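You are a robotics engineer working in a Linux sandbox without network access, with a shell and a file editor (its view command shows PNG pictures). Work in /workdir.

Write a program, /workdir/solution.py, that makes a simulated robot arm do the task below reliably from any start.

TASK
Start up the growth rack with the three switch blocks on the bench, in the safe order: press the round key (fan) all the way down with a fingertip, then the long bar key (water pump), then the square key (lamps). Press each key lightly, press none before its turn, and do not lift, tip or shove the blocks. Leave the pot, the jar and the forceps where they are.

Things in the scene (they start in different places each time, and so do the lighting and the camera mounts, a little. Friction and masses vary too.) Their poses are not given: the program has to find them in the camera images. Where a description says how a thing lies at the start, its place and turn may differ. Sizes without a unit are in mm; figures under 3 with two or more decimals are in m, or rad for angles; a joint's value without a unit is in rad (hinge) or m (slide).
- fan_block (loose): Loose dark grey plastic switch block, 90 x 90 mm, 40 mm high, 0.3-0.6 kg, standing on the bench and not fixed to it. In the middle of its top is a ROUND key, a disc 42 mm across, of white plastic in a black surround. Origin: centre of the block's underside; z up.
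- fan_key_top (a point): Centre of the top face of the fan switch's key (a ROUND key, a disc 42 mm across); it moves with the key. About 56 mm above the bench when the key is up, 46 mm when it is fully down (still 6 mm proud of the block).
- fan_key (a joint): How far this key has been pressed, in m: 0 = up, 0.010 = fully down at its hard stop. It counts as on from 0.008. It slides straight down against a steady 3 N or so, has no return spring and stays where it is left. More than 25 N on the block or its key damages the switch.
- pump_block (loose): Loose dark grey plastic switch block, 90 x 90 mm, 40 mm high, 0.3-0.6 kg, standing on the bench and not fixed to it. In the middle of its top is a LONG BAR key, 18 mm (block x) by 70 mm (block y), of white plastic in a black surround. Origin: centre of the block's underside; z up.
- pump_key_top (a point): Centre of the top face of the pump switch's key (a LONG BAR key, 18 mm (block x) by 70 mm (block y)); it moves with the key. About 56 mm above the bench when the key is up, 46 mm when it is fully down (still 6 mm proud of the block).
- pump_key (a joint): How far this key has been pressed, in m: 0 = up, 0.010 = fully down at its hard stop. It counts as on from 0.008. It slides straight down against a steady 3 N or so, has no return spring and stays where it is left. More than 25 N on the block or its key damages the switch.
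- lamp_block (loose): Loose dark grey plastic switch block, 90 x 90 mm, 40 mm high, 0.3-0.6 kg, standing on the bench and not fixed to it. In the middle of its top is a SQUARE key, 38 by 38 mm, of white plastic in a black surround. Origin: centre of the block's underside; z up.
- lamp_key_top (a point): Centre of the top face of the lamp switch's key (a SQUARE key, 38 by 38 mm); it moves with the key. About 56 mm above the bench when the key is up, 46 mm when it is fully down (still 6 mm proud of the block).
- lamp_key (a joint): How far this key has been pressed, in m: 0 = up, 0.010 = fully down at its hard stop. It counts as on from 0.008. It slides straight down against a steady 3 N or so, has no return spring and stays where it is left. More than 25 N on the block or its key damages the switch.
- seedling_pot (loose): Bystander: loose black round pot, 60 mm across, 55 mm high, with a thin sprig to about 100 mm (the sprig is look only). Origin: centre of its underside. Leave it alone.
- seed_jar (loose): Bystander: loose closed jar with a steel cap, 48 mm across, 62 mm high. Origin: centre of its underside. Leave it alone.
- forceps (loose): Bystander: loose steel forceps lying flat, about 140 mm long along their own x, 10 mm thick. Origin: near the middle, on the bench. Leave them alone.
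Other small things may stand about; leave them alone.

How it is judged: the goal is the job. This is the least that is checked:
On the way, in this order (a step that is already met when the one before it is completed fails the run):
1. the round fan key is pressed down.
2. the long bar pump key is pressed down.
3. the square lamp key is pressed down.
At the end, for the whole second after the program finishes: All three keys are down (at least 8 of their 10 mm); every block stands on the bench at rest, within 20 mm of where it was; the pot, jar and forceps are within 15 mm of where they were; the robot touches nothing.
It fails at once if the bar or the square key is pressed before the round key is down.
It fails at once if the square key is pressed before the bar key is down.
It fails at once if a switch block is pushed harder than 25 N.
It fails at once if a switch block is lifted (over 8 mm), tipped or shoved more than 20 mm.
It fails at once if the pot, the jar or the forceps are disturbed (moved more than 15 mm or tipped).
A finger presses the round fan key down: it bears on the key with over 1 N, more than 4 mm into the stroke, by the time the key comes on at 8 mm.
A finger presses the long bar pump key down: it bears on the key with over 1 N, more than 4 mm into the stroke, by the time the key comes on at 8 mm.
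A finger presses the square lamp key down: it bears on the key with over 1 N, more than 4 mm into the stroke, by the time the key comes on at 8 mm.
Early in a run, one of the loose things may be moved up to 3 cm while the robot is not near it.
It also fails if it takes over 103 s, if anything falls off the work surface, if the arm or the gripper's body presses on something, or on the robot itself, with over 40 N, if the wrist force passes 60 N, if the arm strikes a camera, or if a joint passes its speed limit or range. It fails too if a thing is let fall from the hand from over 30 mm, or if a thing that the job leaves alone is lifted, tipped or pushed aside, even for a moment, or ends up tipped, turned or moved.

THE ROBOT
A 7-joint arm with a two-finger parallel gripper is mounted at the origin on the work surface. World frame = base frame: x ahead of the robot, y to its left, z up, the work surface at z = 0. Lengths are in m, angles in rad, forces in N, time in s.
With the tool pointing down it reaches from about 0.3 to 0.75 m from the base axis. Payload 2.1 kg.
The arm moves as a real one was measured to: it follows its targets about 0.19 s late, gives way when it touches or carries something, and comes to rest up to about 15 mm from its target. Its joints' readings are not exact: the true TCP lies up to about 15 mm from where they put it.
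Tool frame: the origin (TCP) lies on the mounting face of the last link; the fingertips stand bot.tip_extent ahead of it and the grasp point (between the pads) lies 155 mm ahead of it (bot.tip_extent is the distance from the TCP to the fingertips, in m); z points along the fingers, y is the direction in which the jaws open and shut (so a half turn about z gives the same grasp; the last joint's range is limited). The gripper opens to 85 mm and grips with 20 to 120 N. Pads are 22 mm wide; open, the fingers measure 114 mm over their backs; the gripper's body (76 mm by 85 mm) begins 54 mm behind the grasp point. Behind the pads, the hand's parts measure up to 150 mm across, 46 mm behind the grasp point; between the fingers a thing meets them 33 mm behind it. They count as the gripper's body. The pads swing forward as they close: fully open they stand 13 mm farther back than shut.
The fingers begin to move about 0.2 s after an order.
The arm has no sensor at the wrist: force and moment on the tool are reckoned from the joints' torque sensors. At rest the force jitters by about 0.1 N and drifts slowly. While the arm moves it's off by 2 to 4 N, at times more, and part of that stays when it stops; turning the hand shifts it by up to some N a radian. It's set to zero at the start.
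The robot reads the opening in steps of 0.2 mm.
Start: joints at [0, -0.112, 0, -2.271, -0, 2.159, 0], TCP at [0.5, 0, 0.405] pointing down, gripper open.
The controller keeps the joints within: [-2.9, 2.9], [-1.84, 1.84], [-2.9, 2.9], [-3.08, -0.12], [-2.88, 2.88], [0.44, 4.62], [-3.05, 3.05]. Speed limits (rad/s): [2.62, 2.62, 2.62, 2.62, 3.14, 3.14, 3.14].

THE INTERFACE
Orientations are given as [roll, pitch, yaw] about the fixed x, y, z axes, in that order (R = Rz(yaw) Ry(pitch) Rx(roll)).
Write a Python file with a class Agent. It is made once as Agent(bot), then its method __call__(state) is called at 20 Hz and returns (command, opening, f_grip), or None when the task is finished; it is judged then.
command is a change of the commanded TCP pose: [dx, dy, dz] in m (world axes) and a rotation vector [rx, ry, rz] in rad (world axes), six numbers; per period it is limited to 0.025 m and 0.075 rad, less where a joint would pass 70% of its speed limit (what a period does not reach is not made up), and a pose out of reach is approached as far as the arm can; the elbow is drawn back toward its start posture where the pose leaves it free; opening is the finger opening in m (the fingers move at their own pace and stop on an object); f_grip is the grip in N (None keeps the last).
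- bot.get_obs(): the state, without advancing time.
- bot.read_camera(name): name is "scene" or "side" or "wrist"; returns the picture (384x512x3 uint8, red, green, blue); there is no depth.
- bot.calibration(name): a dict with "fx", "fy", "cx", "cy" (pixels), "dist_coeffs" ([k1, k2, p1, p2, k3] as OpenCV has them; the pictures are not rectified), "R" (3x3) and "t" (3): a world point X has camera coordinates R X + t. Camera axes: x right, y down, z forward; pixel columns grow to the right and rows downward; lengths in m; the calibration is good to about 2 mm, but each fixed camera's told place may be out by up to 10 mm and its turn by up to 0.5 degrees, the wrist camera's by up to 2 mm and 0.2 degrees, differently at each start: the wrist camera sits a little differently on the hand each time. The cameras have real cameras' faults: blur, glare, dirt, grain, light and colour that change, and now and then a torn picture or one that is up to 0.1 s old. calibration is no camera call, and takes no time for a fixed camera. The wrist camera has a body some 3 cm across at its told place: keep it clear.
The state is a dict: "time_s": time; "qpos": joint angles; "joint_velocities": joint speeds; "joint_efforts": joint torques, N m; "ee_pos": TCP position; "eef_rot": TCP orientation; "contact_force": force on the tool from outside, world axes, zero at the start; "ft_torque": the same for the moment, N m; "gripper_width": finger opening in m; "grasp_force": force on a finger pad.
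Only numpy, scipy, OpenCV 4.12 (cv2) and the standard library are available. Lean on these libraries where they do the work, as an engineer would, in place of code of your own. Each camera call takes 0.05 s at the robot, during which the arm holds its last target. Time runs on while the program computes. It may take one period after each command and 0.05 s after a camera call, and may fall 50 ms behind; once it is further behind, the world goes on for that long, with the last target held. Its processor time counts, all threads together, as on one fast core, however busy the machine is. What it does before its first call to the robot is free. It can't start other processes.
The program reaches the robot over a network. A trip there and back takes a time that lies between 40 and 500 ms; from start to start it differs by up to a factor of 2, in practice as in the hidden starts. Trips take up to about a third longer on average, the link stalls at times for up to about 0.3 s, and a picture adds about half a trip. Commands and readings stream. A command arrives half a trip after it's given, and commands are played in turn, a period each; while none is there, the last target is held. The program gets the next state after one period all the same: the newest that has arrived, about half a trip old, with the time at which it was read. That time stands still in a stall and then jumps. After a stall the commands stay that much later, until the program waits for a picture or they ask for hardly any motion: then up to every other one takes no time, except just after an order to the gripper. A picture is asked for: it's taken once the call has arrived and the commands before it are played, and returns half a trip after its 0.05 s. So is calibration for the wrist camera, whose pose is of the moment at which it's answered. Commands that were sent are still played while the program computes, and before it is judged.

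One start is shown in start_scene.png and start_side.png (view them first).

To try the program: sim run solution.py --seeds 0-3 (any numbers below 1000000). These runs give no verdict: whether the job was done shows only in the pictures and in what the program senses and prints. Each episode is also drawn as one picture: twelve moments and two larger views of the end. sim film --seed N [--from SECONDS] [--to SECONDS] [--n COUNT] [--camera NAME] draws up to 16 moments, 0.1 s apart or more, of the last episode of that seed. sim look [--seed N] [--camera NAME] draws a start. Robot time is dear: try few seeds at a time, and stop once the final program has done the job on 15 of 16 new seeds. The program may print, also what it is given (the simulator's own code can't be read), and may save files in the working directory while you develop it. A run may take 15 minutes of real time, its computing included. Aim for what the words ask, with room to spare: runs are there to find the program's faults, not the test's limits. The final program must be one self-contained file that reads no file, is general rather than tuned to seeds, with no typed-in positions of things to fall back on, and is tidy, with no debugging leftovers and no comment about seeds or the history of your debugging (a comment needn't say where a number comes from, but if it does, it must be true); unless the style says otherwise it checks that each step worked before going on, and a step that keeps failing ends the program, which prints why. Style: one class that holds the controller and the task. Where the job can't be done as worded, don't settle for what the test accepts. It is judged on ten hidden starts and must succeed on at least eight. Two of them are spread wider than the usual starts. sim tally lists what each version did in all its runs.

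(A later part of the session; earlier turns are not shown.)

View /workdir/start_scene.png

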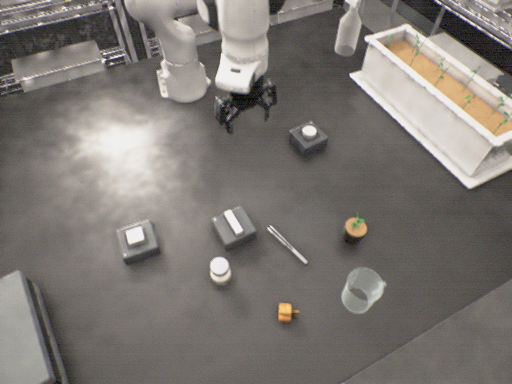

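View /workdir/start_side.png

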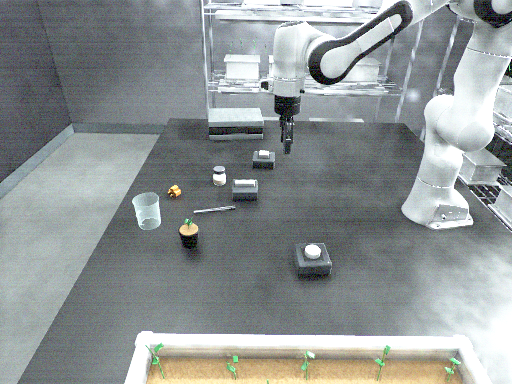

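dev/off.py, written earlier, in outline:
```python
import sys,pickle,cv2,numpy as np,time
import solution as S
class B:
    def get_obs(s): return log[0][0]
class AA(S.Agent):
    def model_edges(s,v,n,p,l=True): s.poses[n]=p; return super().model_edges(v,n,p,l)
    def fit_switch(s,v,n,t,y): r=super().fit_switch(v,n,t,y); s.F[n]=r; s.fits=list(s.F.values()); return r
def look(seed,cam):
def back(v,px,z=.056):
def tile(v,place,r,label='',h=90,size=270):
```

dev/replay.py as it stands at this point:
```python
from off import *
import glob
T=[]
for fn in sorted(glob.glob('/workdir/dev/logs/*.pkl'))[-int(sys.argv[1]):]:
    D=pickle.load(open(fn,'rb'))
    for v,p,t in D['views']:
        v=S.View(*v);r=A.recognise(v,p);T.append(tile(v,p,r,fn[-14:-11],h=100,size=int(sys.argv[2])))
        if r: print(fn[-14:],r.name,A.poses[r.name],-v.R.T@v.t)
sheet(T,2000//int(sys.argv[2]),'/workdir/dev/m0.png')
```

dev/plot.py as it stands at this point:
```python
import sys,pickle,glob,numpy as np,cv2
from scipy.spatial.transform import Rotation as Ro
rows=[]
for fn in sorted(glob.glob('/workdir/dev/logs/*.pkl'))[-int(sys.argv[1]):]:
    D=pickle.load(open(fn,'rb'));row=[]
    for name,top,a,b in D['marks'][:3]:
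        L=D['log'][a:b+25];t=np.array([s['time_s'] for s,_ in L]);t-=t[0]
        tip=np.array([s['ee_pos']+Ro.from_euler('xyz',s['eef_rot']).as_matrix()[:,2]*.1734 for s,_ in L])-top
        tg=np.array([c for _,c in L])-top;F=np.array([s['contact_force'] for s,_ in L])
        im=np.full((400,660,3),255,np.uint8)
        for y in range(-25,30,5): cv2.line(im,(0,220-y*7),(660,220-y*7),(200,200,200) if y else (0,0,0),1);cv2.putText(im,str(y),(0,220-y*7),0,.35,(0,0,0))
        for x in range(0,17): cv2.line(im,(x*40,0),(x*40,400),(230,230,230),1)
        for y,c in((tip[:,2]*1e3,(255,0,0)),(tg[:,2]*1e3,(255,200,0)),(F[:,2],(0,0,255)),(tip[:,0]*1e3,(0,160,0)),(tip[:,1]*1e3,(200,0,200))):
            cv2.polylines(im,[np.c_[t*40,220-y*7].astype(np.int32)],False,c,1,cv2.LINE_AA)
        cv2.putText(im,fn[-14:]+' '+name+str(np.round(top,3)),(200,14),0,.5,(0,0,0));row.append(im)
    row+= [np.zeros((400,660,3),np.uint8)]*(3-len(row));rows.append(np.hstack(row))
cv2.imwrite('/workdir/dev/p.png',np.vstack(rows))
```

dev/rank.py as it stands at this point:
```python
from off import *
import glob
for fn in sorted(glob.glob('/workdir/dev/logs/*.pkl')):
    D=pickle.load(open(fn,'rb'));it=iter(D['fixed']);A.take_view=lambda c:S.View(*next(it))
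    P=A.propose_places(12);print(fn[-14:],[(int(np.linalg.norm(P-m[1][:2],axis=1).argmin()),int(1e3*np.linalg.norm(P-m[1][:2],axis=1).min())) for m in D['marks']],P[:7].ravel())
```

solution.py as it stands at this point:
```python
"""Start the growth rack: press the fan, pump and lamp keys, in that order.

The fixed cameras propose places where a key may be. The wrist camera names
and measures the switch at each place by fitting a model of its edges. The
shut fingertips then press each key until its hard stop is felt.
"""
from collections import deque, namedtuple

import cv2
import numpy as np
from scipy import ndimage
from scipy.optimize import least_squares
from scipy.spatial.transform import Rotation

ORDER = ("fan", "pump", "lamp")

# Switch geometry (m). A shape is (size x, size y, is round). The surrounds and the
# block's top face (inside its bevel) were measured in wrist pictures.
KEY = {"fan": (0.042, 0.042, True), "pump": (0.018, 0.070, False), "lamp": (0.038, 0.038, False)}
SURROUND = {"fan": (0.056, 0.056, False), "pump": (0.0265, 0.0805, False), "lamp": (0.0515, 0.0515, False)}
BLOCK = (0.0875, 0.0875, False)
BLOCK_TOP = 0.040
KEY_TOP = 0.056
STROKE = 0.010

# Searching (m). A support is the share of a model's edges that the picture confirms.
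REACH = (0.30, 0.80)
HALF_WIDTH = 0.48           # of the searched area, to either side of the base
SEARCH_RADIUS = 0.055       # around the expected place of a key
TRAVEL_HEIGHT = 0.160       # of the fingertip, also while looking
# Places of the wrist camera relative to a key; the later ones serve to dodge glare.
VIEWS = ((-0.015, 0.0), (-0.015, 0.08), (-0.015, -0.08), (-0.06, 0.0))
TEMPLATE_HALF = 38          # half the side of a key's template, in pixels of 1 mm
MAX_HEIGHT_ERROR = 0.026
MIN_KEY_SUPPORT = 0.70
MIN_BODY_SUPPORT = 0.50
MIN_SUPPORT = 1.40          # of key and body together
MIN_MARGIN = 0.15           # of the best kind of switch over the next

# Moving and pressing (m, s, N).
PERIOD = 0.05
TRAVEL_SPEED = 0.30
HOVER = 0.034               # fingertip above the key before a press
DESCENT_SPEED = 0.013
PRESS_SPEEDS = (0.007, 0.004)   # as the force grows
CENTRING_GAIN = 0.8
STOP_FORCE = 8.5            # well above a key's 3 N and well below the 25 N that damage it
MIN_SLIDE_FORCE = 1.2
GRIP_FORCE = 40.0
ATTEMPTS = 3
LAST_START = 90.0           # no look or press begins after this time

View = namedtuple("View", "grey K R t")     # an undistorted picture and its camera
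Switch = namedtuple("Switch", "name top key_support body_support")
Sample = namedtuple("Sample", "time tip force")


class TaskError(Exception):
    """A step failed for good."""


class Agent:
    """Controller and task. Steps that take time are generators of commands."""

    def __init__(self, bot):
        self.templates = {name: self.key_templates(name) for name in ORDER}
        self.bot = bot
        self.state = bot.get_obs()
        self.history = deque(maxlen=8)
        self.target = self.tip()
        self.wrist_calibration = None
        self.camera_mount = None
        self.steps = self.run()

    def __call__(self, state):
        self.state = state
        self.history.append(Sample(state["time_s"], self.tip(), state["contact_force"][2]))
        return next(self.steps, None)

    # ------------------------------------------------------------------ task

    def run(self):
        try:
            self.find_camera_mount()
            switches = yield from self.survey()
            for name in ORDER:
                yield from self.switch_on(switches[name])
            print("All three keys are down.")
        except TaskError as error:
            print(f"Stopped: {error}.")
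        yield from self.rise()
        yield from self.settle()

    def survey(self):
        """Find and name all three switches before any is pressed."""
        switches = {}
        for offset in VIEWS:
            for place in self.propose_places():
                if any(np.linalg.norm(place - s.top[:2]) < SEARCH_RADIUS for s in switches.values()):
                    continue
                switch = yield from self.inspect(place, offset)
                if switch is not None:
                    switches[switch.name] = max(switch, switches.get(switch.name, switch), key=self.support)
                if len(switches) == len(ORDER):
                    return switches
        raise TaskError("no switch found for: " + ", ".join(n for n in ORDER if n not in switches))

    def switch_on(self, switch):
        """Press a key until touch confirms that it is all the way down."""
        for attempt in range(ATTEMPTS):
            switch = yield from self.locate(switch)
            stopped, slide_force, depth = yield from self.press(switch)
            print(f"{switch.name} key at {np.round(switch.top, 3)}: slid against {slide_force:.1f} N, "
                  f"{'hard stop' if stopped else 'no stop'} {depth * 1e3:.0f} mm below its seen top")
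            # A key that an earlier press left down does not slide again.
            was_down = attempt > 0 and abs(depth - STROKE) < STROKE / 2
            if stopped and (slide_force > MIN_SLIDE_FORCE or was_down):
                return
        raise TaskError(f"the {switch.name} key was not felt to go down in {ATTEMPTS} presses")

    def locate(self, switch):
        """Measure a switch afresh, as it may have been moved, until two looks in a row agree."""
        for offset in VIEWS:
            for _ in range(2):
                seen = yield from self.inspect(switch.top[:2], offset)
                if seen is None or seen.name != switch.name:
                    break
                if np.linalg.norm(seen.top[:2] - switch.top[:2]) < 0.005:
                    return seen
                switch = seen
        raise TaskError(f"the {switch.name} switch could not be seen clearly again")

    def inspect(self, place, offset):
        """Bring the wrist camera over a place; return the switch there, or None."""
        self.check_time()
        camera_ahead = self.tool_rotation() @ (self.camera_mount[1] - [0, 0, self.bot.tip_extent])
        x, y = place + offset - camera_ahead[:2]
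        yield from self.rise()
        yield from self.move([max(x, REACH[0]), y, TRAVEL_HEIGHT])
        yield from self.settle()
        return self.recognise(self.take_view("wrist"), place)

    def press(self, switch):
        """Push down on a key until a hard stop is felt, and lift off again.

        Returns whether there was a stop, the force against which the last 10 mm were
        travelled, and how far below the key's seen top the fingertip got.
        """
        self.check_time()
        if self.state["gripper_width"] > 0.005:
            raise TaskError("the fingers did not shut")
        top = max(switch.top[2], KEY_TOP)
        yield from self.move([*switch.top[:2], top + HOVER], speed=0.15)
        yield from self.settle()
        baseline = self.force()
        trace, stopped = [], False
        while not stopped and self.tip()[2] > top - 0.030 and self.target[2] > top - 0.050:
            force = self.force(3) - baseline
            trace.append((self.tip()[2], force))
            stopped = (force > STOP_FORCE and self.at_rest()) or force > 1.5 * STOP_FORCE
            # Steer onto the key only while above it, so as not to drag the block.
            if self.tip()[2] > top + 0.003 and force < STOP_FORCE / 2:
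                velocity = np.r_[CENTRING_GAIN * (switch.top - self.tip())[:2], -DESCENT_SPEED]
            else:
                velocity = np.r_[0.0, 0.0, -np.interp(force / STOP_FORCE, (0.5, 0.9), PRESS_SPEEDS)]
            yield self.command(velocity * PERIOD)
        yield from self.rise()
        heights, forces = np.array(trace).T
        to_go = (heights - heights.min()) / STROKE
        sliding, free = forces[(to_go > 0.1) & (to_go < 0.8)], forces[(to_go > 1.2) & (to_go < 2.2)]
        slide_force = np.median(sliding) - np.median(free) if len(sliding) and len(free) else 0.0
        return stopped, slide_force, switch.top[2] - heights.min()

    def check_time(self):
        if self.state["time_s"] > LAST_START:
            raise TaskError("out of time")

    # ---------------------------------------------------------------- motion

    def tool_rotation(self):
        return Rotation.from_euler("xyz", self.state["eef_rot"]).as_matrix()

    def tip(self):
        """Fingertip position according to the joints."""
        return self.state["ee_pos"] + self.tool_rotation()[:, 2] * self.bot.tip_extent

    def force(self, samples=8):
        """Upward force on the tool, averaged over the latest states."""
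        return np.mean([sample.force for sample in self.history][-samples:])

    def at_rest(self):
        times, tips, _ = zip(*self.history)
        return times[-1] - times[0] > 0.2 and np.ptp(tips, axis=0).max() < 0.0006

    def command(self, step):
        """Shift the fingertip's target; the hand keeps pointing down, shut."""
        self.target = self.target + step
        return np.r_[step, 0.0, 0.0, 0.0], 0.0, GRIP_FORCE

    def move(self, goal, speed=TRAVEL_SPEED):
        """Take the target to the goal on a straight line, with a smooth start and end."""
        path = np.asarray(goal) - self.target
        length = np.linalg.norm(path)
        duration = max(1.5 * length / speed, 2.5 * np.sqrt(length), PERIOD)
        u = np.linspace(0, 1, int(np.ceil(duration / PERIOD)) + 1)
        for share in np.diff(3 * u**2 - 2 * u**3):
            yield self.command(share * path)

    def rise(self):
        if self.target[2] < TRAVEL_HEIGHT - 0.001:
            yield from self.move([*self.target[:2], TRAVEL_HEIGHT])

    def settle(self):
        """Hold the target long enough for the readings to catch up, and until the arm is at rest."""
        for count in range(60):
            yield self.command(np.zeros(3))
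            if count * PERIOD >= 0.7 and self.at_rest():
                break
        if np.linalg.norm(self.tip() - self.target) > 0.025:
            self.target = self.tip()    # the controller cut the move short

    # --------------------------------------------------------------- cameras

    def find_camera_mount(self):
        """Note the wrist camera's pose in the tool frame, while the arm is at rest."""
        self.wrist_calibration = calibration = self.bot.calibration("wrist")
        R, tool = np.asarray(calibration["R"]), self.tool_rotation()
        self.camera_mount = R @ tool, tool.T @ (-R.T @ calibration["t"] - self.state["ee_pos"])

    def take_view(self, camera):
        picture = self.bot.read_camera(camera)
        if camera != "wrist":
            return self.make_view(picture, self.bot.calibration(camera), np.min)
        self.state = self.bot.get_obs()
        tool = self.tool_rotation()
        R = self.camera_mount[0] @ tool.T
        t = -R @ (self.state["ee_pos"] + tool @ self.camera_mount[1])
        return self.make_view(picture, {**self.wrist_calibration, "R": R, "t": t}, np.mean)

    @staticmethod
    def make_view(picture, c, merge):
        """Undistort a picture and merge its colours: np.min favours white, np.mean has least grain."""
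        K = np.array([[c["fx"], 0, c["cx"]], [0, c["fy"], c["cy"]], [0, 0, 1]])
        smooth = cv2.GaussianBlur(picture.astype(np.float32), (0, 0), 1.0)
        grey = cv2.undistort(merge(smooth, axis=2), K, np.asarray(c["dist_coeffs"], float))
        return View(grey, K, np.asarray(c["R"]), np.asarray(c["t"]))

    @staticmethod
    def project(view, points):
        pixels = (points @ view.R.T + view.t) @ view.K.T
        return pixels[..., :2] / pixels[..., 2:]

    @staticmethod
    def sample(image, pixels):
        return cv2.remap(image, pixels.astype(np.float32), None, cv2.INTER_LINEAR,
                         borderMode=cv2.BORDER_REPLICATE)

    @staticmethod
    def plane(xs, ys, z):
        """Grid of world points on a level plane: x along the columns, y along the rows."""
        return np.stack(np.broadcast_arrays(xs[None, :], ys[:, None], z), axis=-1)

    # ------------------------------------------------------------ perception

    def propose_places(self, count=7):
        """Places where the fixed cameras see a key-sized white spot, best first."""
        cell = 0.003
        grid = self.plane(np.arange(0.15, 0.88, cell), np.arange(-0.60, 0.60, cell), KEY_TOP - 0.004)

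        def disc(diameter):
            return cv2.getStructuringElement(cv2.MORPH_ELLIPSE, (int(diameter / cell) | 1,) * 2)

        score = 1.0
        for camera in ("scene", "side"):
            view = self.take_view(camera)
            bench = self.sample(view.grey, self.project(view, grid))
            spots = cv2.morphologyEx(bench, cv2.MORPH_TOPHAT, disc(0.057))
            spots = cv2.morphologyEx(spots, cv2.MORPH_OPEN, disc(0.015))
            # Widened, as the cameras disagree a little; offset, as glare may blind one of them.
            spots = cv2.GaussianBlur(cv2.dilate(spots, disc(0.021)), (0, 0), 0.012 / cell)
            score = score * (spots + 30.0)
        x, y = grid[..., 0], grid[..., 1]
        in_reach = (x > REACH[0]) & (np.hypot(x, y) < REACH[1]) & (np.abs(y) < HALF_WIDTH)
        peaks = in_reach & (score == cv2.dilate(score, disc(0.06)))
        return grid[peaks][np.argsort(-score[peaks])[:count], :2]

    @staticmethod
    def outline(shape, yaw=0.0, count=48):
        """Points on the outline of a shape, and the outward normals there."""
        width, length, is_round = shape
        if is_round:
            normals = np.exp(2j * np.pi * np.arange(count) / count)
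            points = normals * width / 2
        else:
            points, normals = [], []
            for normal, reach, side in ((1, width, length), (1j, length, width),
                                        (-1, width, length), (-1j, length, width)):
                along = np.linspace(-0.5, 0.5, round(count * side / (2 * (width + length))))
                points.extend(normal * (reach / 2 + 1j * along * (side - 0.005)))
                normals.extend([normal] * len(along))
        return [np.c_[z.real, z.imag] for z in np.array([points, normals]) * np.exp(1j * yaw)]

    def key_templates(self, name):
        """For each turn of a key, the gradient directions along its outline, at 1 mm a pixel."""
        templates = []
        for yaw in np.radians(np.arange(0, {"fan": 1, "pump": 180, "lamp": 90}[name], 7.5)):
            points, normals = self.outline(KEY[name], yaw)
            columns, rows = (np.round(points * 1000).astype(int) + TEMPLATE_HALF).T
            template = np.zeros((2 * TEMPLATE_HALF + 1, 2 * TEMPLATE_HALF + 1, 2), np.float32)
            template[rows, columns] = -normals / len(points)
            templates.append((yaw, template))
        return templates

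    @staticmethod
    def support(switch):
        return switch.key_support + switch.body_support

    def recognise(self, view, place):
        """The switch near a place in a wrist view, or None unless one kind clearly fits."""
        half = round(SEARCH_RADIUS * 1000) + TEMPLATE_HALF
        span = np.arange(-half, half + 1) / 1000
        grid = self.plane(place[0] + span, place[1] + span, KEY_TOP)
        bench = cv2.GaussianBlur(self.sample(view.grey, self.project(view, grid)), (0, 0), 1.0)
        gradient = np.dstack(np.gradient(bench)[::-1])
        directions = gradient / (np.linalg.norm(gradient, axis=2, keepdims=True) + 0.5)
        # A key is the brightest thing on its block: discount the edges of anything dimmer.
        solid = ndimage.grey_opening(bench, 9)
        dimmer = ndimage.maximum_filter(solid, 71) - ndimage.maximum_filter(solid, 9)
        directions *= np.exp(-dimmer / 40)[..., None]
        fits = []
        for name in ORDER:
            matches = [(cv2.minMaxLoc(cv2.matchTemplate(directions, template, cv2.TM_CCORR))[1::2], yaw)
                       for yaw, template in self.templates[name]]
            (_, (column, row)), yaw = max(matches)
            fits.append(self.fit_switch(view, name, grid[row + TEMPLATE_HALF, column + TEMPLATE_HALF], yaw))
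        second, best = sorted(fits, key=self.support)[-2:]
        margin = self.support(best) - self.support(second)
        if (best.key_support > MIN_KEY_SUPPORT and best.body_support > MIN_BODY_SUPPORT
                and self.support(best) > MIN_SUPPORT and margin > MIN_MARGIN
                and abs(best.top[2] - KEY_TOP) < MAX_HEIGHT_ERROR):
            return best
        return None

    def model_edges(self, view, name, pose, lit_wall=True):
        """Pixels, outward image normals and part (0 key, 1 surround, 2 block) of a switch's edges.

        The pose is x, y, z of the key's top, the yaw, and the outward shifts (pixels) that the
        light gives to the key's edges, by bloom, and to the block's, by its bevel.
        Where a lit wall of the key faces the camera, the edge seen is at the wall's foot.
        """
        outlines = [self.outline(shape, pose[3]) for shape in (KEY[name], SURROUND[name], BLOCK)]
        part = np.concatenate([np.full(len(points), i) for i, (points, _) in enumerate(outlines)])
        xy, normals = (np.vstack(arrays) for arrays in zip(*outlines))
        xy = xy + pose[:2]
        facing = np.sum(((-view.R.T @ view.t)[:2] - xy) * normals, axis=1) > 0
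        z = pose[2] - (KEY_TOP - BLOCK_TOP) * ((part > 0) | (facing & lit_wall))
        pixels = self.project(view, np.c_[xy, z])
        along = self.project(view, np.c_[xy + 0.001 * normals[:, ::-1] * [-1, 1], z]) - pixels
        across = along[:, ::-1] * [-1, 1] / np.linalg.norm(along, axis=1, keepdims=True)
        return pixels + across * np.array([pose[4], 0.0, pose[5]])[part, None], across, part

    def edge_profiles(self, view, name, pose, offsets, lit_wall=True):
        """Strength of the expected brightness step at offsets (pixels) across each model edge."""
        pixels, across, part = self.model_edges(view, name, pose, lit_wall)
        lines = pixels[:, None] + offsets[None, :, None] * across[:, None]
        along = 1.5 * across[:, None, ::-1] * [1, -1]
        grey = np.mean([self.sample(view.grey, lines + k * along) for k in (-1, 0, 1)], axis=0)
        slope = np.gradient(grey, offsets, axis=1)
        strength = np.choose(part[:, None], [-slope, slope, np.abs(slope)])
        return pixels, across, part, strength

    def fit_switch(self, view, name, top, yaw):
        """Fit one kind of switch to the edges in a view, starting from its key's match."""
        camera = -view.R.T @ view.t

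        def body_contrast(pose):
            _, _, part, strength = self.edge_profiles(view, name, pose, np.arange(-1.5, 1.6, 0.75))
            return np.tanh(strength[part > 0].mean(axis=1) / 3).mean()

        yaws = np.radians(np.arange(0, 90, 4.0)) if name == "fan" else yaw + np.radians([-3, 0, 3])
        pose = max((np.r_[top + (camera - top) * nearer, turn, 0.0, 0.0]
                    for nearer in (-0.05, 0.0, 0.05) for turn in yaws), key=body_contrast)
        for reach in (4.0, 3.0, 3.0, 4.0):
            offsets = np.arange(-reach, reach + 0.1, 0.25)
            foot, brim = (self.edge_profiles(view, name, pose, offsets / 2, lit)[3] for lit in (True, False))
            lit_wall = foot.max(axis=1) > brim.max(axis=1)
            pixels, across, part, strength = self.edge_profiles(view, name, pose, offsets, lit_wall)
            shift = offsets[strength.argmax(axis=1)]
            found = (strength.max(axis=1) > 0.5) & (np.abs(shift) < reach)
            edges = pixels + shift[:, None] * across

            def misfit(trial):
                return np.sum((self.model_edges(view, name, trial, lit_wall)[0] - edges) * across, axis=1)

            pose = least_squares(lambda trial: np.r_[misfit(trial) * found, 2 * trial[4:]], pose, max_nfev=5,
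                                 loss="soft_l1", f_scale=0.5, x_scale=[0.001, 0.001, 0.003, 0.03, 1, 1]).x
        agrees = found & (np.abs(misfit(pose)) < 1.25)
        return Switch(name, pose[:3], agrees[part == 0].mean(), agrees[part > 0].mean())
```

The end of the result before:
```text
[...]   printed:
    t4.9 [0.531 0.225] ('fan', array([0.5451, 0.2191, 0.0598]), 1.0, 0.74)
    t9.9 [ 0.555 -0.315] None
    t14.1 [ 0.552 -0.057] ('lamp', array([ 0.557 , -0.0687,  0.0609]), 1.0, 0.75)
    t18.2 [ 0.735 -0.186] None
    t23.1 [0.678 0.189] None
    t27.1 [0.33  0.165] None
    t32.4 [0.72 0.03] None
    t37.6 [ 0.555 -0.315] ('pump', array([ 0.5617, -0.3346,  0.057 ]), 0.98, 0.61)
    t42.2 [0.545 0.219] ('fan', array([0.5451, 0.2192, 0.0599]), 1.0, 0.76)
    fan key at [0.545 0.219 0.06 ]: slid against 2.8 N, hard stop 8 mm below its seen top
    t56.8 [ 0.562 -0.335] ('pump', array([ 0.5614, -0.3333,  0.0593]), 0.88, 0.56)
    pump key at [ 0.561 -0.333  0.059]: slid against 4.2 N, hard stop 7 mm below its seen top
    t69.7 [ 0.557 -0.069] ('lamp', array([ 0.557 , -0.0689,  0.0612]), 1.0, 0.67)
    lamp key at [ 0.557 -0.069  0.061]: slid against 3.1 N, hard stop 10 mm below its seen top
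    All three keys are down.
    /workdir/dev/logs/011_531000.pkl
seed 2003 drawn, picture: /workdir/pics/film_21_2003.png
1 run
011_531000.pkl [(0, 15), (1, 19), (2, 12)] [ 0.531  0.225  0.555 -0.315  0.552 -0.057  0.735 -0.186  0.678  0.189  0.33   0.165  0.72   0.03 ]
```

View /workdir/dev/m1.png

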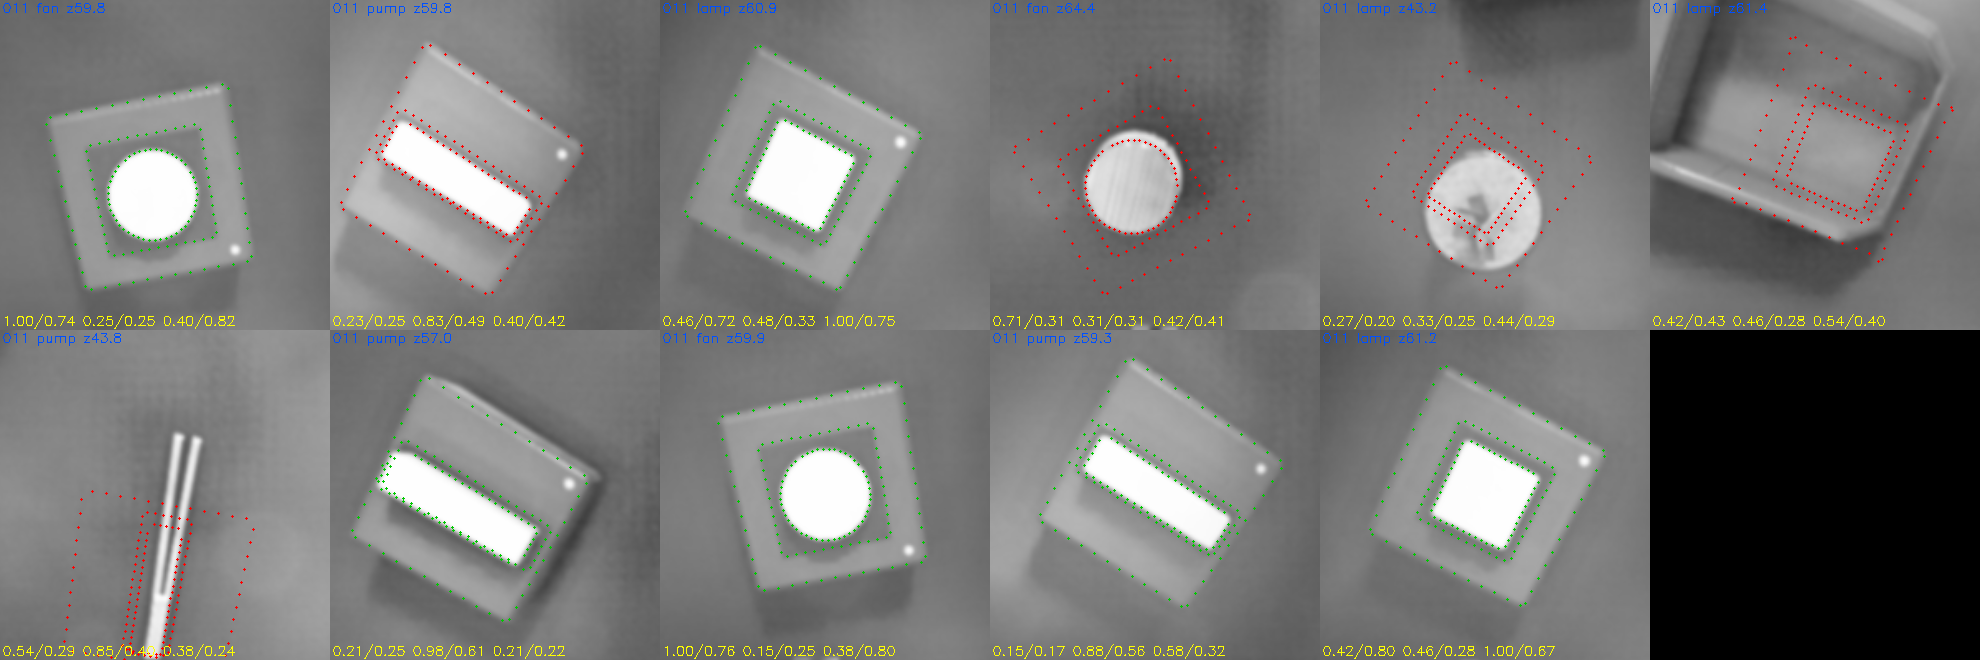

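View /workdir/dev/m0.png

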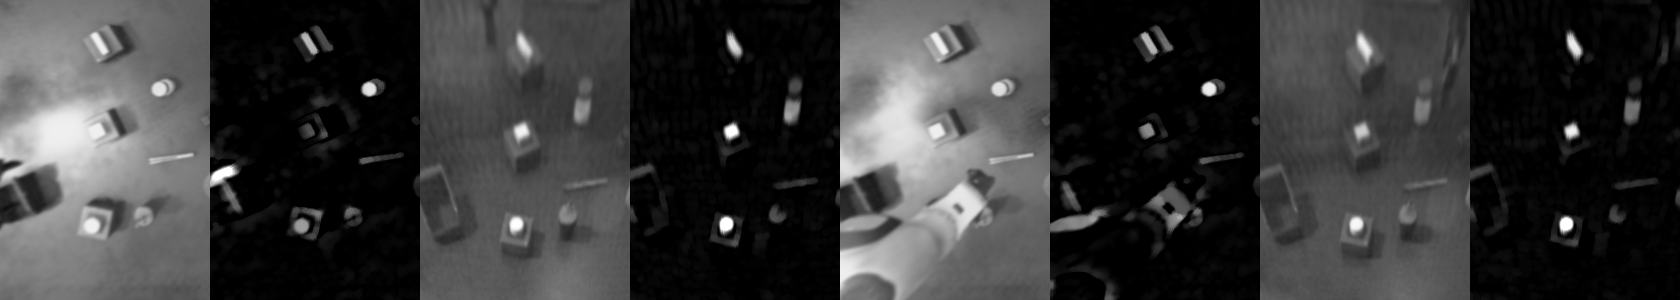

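```bash
cd /workdir/dev; cat > det.py <<'E'
from off import *
import glob
T=[]
for f,i in(('011',1),('011',9),('001',1),('009',1),('011',6),('000',2)):
    D=pickle.load(open(glob.glob(f'logs/{f}*')[0],'rb'));v,p,t=D['views'][i];v=S.View(*v);A.recognise(v,p);q=A.poses['pump'];print(q,-v.R.T@v.t)
    off=np.arange(-8,8.1,.25);row=[]
    for lit in (True,False):
        px,ac,part,st=A.edge_profiles(v,'pump',q,off,lit)
        im=cv2.cvtColor(np.clip(np.sqrt(np.maximum(st,0))*50,0,255).astype(np.uint8),cv2.COLOR_GRAY2BGR);im[:,32,2]=255;im[:,[27,37],1]=150;im[[48,96],:,0]=255;row.append(im)
    T.append(cv2.resize(np.hstack(row+[im[:,:5]*0+255]),None,fx=2.4,fy=5,interpolation=0))
sheet(T,6,'m0.png')
E
python3 det.py
```

View /workdir/dev/m0.png

```text
[ 0.5617 -0.3326  0.0598  2.577   0.0952  0.2968] [ 0.5396 -0.3108  0.3003]
[ 0.5614 -0.3333  0.0593  2.5763 -0.0116  0.0812] [ 0.5351 -0.3265  0.2997]
[0.6985 0.1965 0.0613 2.5339 0.585  1.2105] [0.6822 0.216  0.2918]
[ 0.4111 -0.3684  0.0586  2.2915 -0.3093 -0.5708] [ 0.4083 -0.3326  0.2996]
[ 0.7738  0.0227  0.0438  1.3867 -0.3228  2.732 ] [0.6904 0.0384 0.3012]
[ 0.6243 -0.2844  0.0582  1.6298  0.4658 -0.4349] [ 0.6239 -0.266   0.2912]
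```

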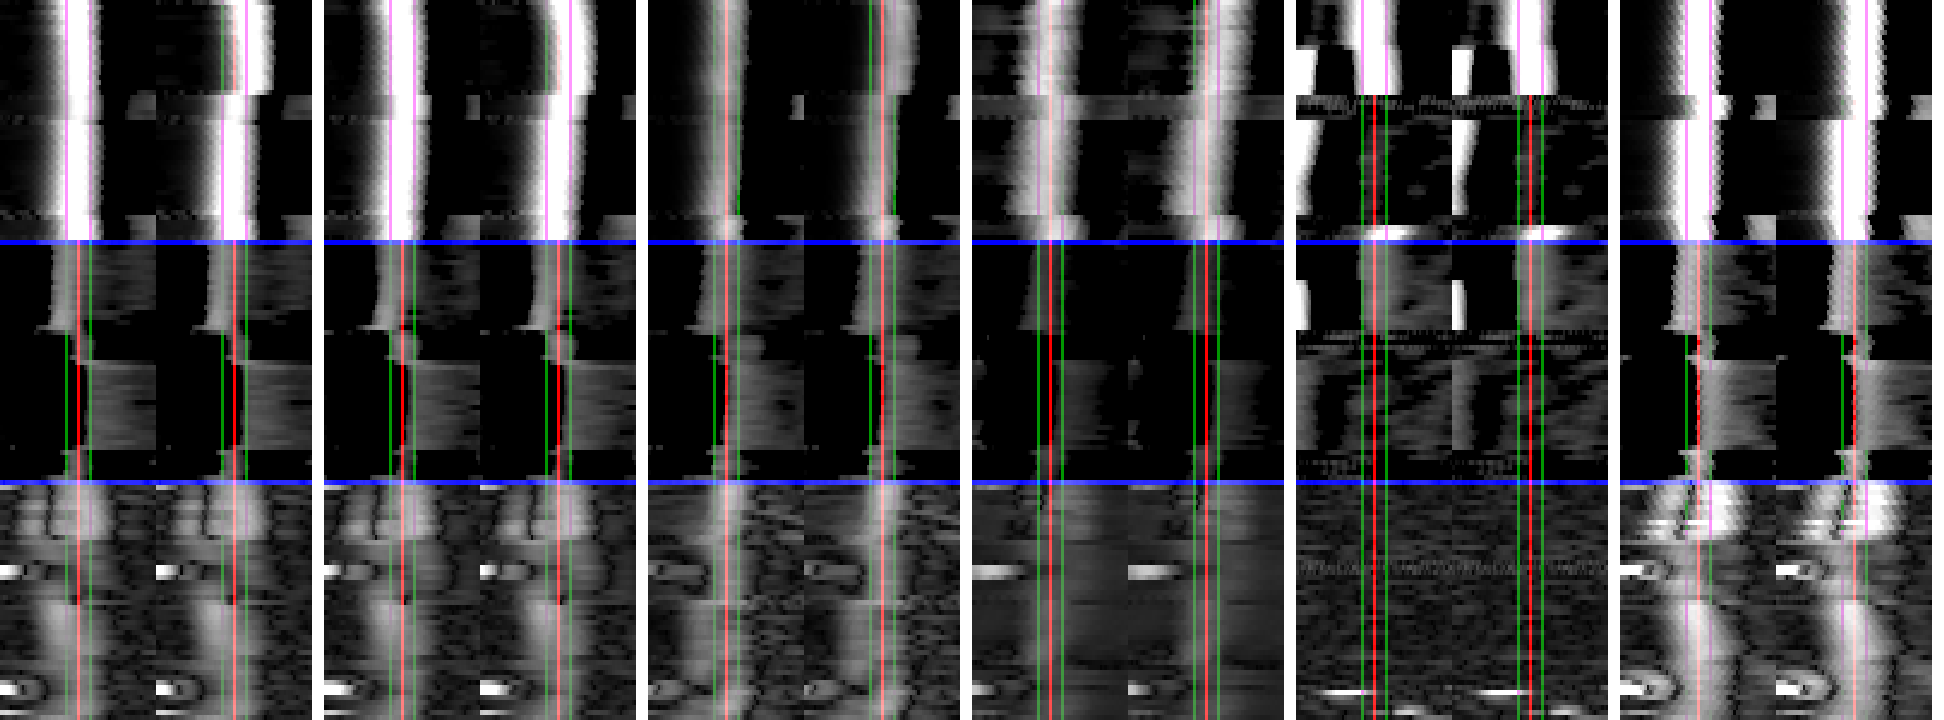

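```bash
cd /workdir; python3 - <<'E'
s=open('solution.py').read()
def rep(a,b):
    global s
    assert s.count(a)==1,a
    s=s.replace(a,b)
i=s.index("        agrees = found &")
s=s[:i]+'''        on_key = part == 0
        peaks = strength.max(axis=1)[on_key]
        agrees = found & (np.abs(misfit(pose)) < 1.6)
        key_support = np.mean(agrees[on_key] & (peaks > 0.15 * np.percentile(peaks, 80)))
        return Switch(name, pose[:3], key_support, self.block_support(view, name, pose))

    def block_support(self, view, name, pose):
        """Share of the block's outline that stands out from the grain of the bench around it."""
        offsets = np.arange(-2.5, 14.0, 0.5)
        _, _, part, strength = self.edge_profiles(view, name, pose, offsets)
        edge, bench = strength[part == 2][:, offsets <= 2.5], strength[part == 2][:, offsets > 6]
        return np.mean(edge.mean(axis=1) > 2 * np.median(bench) + 0.2)
'''
s=s.replace("body_support","block_support").replace("MIN_BODY_SUPPORT","MIN_BLOCK_SUPPORT")
open('solution.py','w').write(s)
E
cd dev; sed -i 's/body_support/block_support/g' *.py; cat > sep.py <<'E'
from off import *
import glob
rng=np.random.default_rng(1);R=[]
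for fn in sorted(glob.glob('/workdir/dev/logs/*.pkl')):
    D=pickle.load(open(fn,'rb'));truth={m[0]:m[1] for m in D['marks']}
    for j,(v,p,t) in enumerate(D['views']):
      for k in range(7):
        A.recognise(S.View(*v),p+rng.uniform(-.11,.11,2)*(k>0))
        for f in A.fits:
            e=np.linalg.norm(f.top[:2]-truth[f.name][:2]);R.append((S.ORDER.index(f.name),e,f.key_support,f.block_support,f.top[2],k,int(fn[-14:-11]),j))
K={0:'lamp',1:'lamp'}
R=np.array(R);np.save('R.npy',R)
im=np.full((620,1860,3),255,np.uint8)
for n,e,a,b,z,k,_,_ in R:
    if .004<e<.015 or abs(z-.056)>.026: continue
    cv2.circle(im,(int(n*620+10+a*600+rng.uniform(-3,3)),int(610-b*600+rng.uniform(-3,3))),4 if k==0 else 2,(0,160,0) if e<.004 else (0,0,255),-1)
for n in range(3):
  for g in range(11): cv2.line(im,(n*620+10+g*60,10),(n*620+10+g*60,610),(200,200,200));cv2.line(im,(n*620+10,10+g*60),(n*620+610,10+g*60),(200,200,200))
cv2.imwrite('m1.png',im)
E
python3 sep.py; python3 off.py
```

View /workdir/dev/m1.png

View /workdir/dev/m0.png

```text
0.2838814879999987
```

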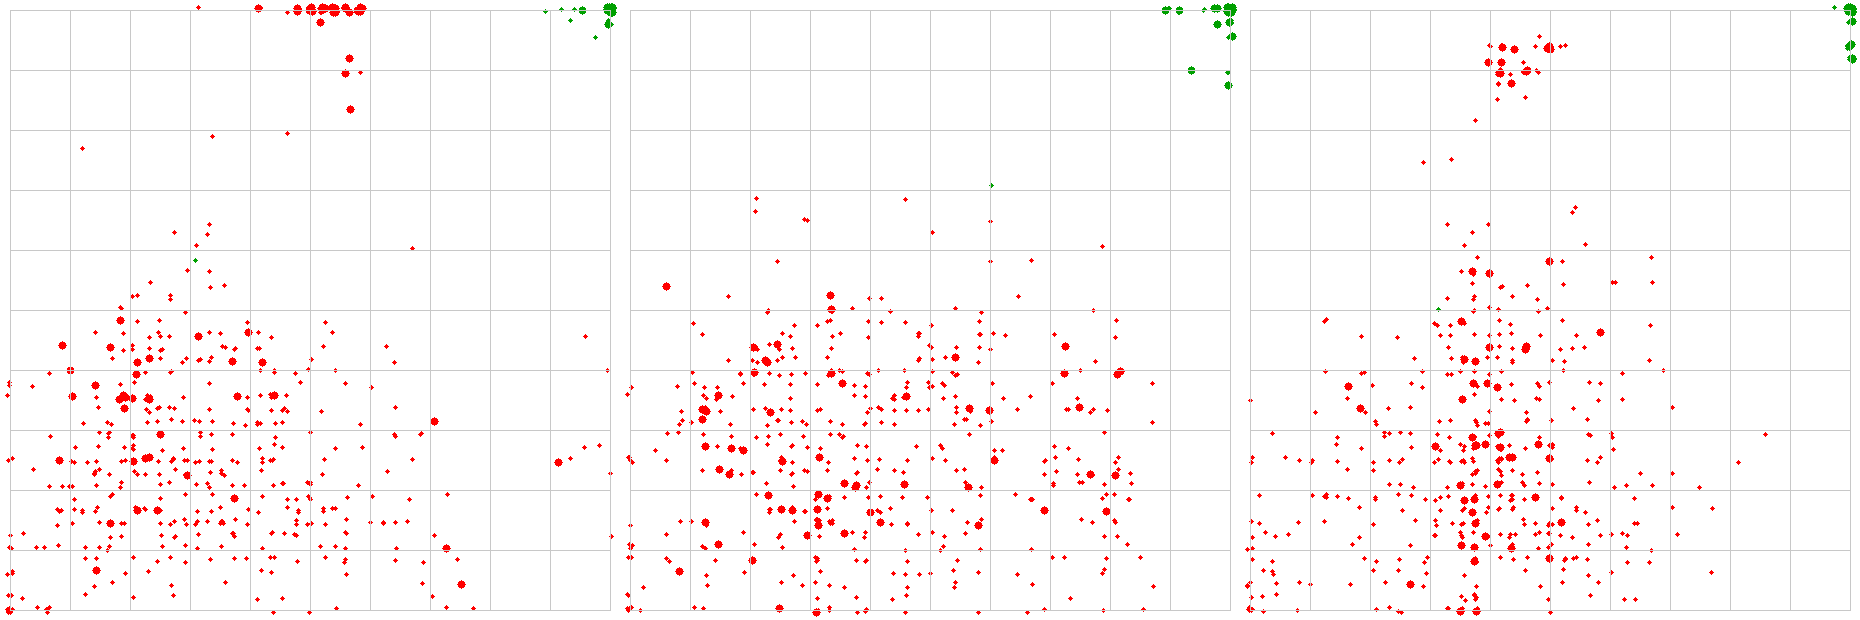

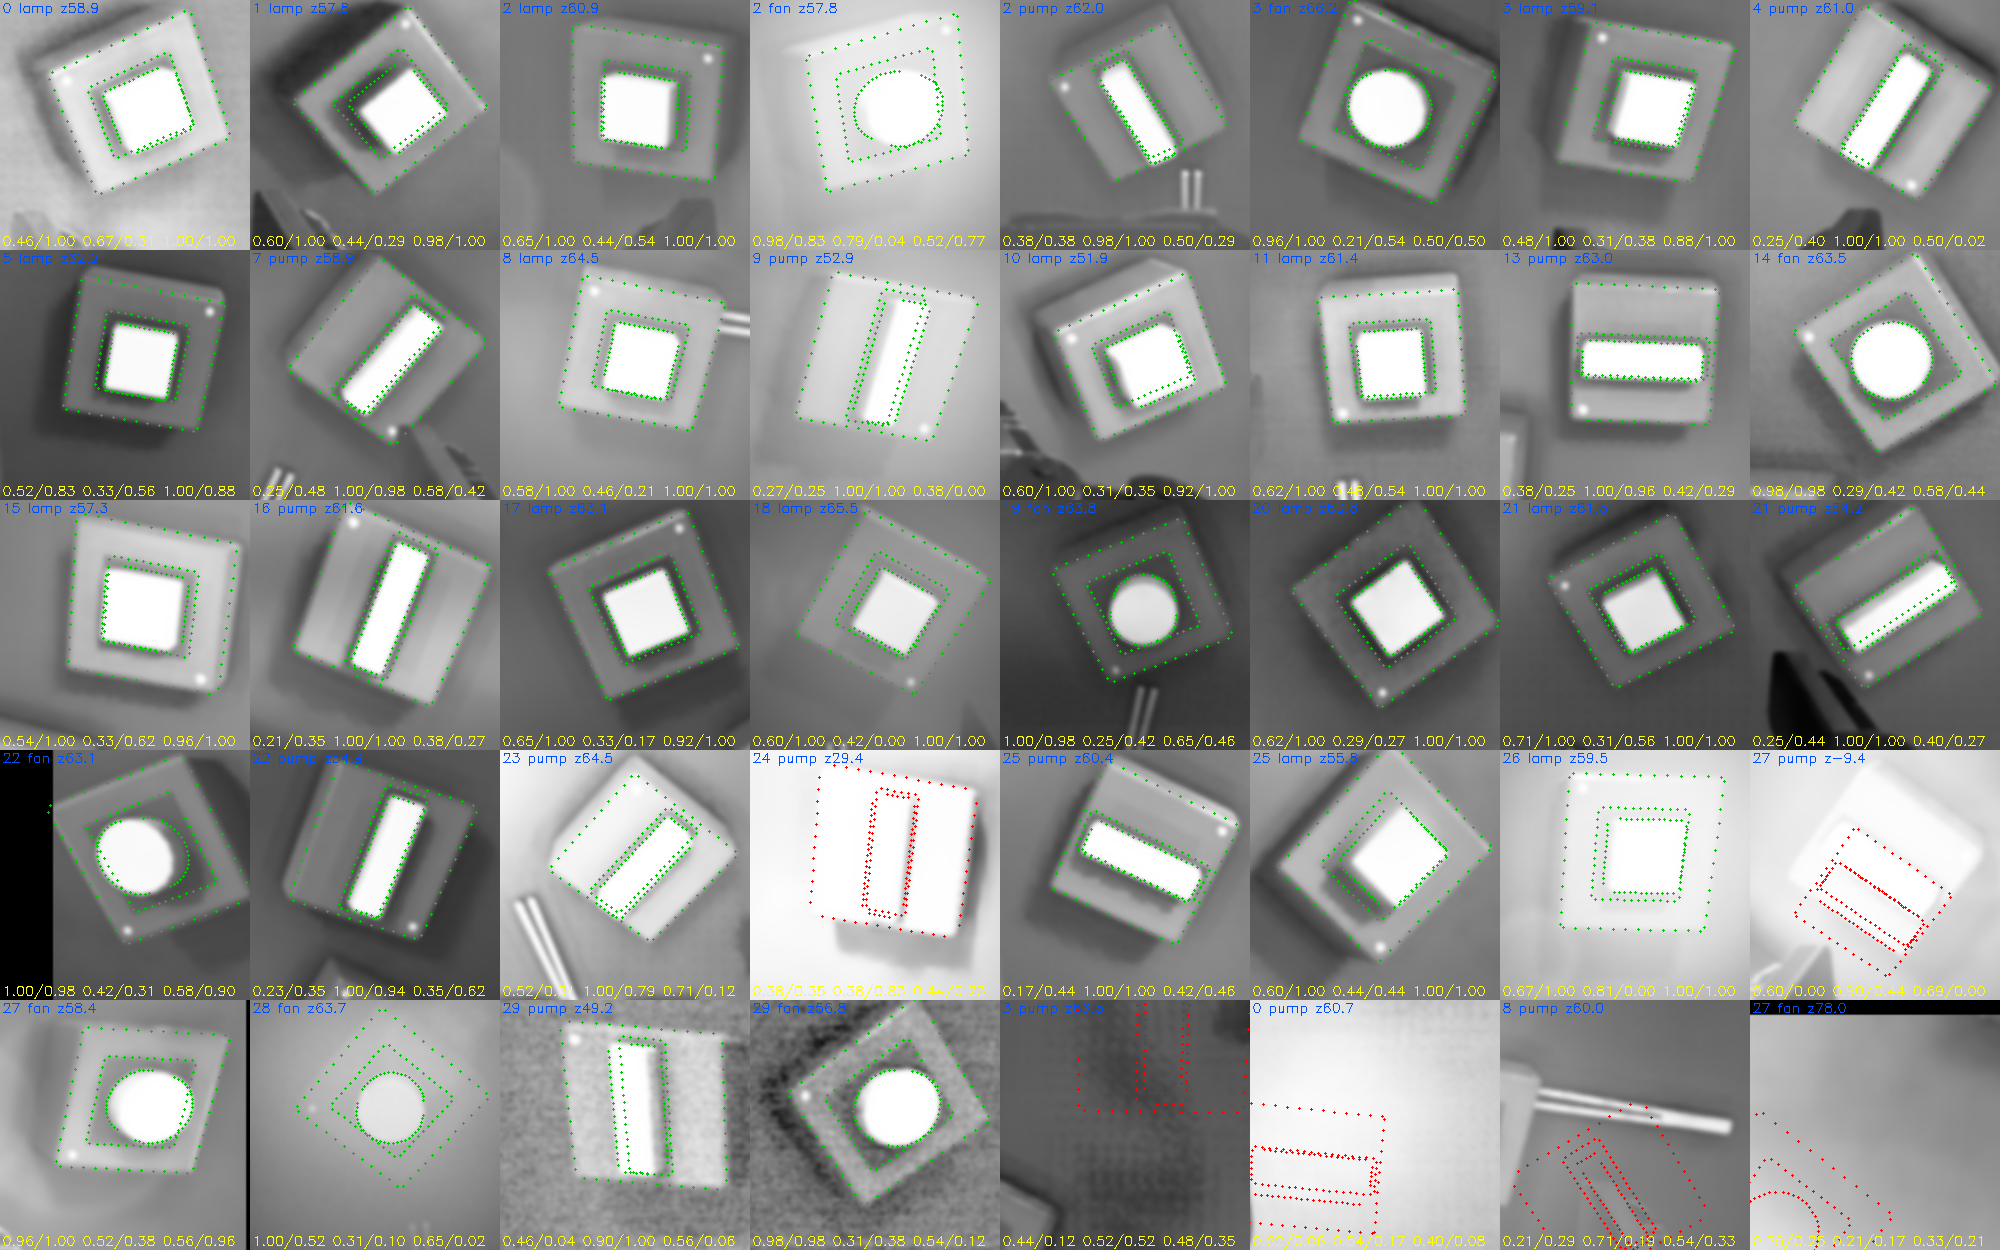

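```bash
cd /workdir; python3 - <<'E'
s=open('solution.py').read()
def rep(a,b):
    global s
    assert s.count(a)==1,a
    s=s.replace(a,b)
rep("MIN_KEY_SUPPORT = 0.70\nMIN_BLOCK_SUPPORT = 0.50\nMIN_SUPPORT = 1.40          # of key and body together\n","MIN_KEY_SUPPORT = 0.78\nMIN_BLOCK_SUPPORT = 0.63\n")
rep('''                and self.support(best) > MIN_SUPPORT and margin > MIN_MARGIN
                and abs(''','''                and margin > MIN_MARGIN and abs(''')
open('solution.py','w').write(s)
E
cat solution.py dev/tail.py > dev/logged.py; sim run dev/logged.py --seeds 28,2003
```

```text
seed 28: ran (88.91 s, 3.71 s of it while the program computed)
  peaks (forces smoothed over 0.04 s; joint_speed as a share of its limit): {'wrist_N': 8.24, 'joint_speed': 0.53}
  printed:
    t5.3 [0.612 0.309] None
    t9.4 [ 0.558 -0.006] ('fan', array([ 0.5702, -0.0188,  0.0598]), 1.0, 0.79)
    t13.5 [ 0.771 -0.15 ] None
    t17.1 [ 0.567 -0.288] None
    t22.2 [0.72  0.264] None
    t25.7 [0.726 0.003] None
    t28.6 [0.717 0.078] None
    t32.8 [ 0.768 -0.135] None
    t37.0 [ 0.567 -0.285] ('pump', array([ 0.5758, -0.3038,  0.0606]), 0.96, 1.0)
    t42.6 [0.618 0.303] ('lamp', array([0.6241, 0.3005, 0.066 ]), 0.88, 0.9)
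    t47.0 [ 0.57  -0.019] ('fan', array([ 0.5702, -0.0187,  0.0609]), 1.0, 0.75)
    fan key at [ 0.57  -0.019  0.061]: slid against 3.7 N, hard stop 9 mm below its seen top
    t59.5 [ 0.576 -0.304] ('pump', array([ 0.5757, -0.3041,  0.0559]), 0.94, 0.65)
    pump key at [ 0.576 -0.304  0.056]: slid against 4.5 N, hard stop 4 mm below its seen top
    t73.5 [0.624 0.301] None
    t76.5 [0.624 0.301] ('lamp', array([0.6247, 0.2996, 0.063 ]), 0.9, 0.96)
    lamp key at [0.625 0.3   0.063]: slid against 3.0 N, hard stop 10 mm below its seen top
    All three keys are down.
    /workdir/dev/logs/013_612000.pkl
seed 2003: ran (57.98 s, 1.56 s of it while the program computed)
  peaks (forces smoothed over 0.04 s; joint_speed as a share of its limit): {'wrist_N': 10.5, 'joint_speed': 0.2}
  printed:
    t4.9 [0.531 0.225] ('fan', array([0.5451, 0.2191, 0.0598]), 1.0, 1.0)
    t9.9 [ 0.555 -0.315] ('pump', array([ 0.5617, -0.3326,  0.0598]), 0.98, 1.0)
    t14.1 [ 0.552 -0.057] ('lamp', array([ 0.557 , -0.0687,  0.0609]), 1.0, 1.0)
    t17.9 [0.545 0.219] ('fan', array([0.5453, 0.2192, 0.0591]), 1.0, 1.0)
    fan key at [0.545 0.219 0.059]: slid against 3.1 N, hard stop 8 mm below its seen top
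    t32.8 [ 0.562 -0.333] ('pump', array([ 0.5613, -0.3332,  0.0587]), 1.0, 1.0)
    pump key at [ 0.561 -0.333  0.059]: slid against 2.8 N, hard stop 7 mm below its seen top
    t45.7 [ 0.557 -0.069] ('lamp', array([ 0.5572, -0.0691,  0.0608]), 1.0, 1.0)
    lamp key at [ 0.557 -0.069  0.061]: slid against 2.2 N, hard stop 10 mm below its seen top
    All three keys are down.
    /workdir/dev/logs/012_531000.pkl
seed 28 drawn, picture: /workdir/pics/film_23_28.png
seed 2003 drawn, picture: /workdir/pics/film_23_2003.png
2 run
```

```bash
cd /workdir/dev; python3 replay.py 1 330 >/dev/null; python3 plot.py 1
```

View /workdir/dev/m0.png

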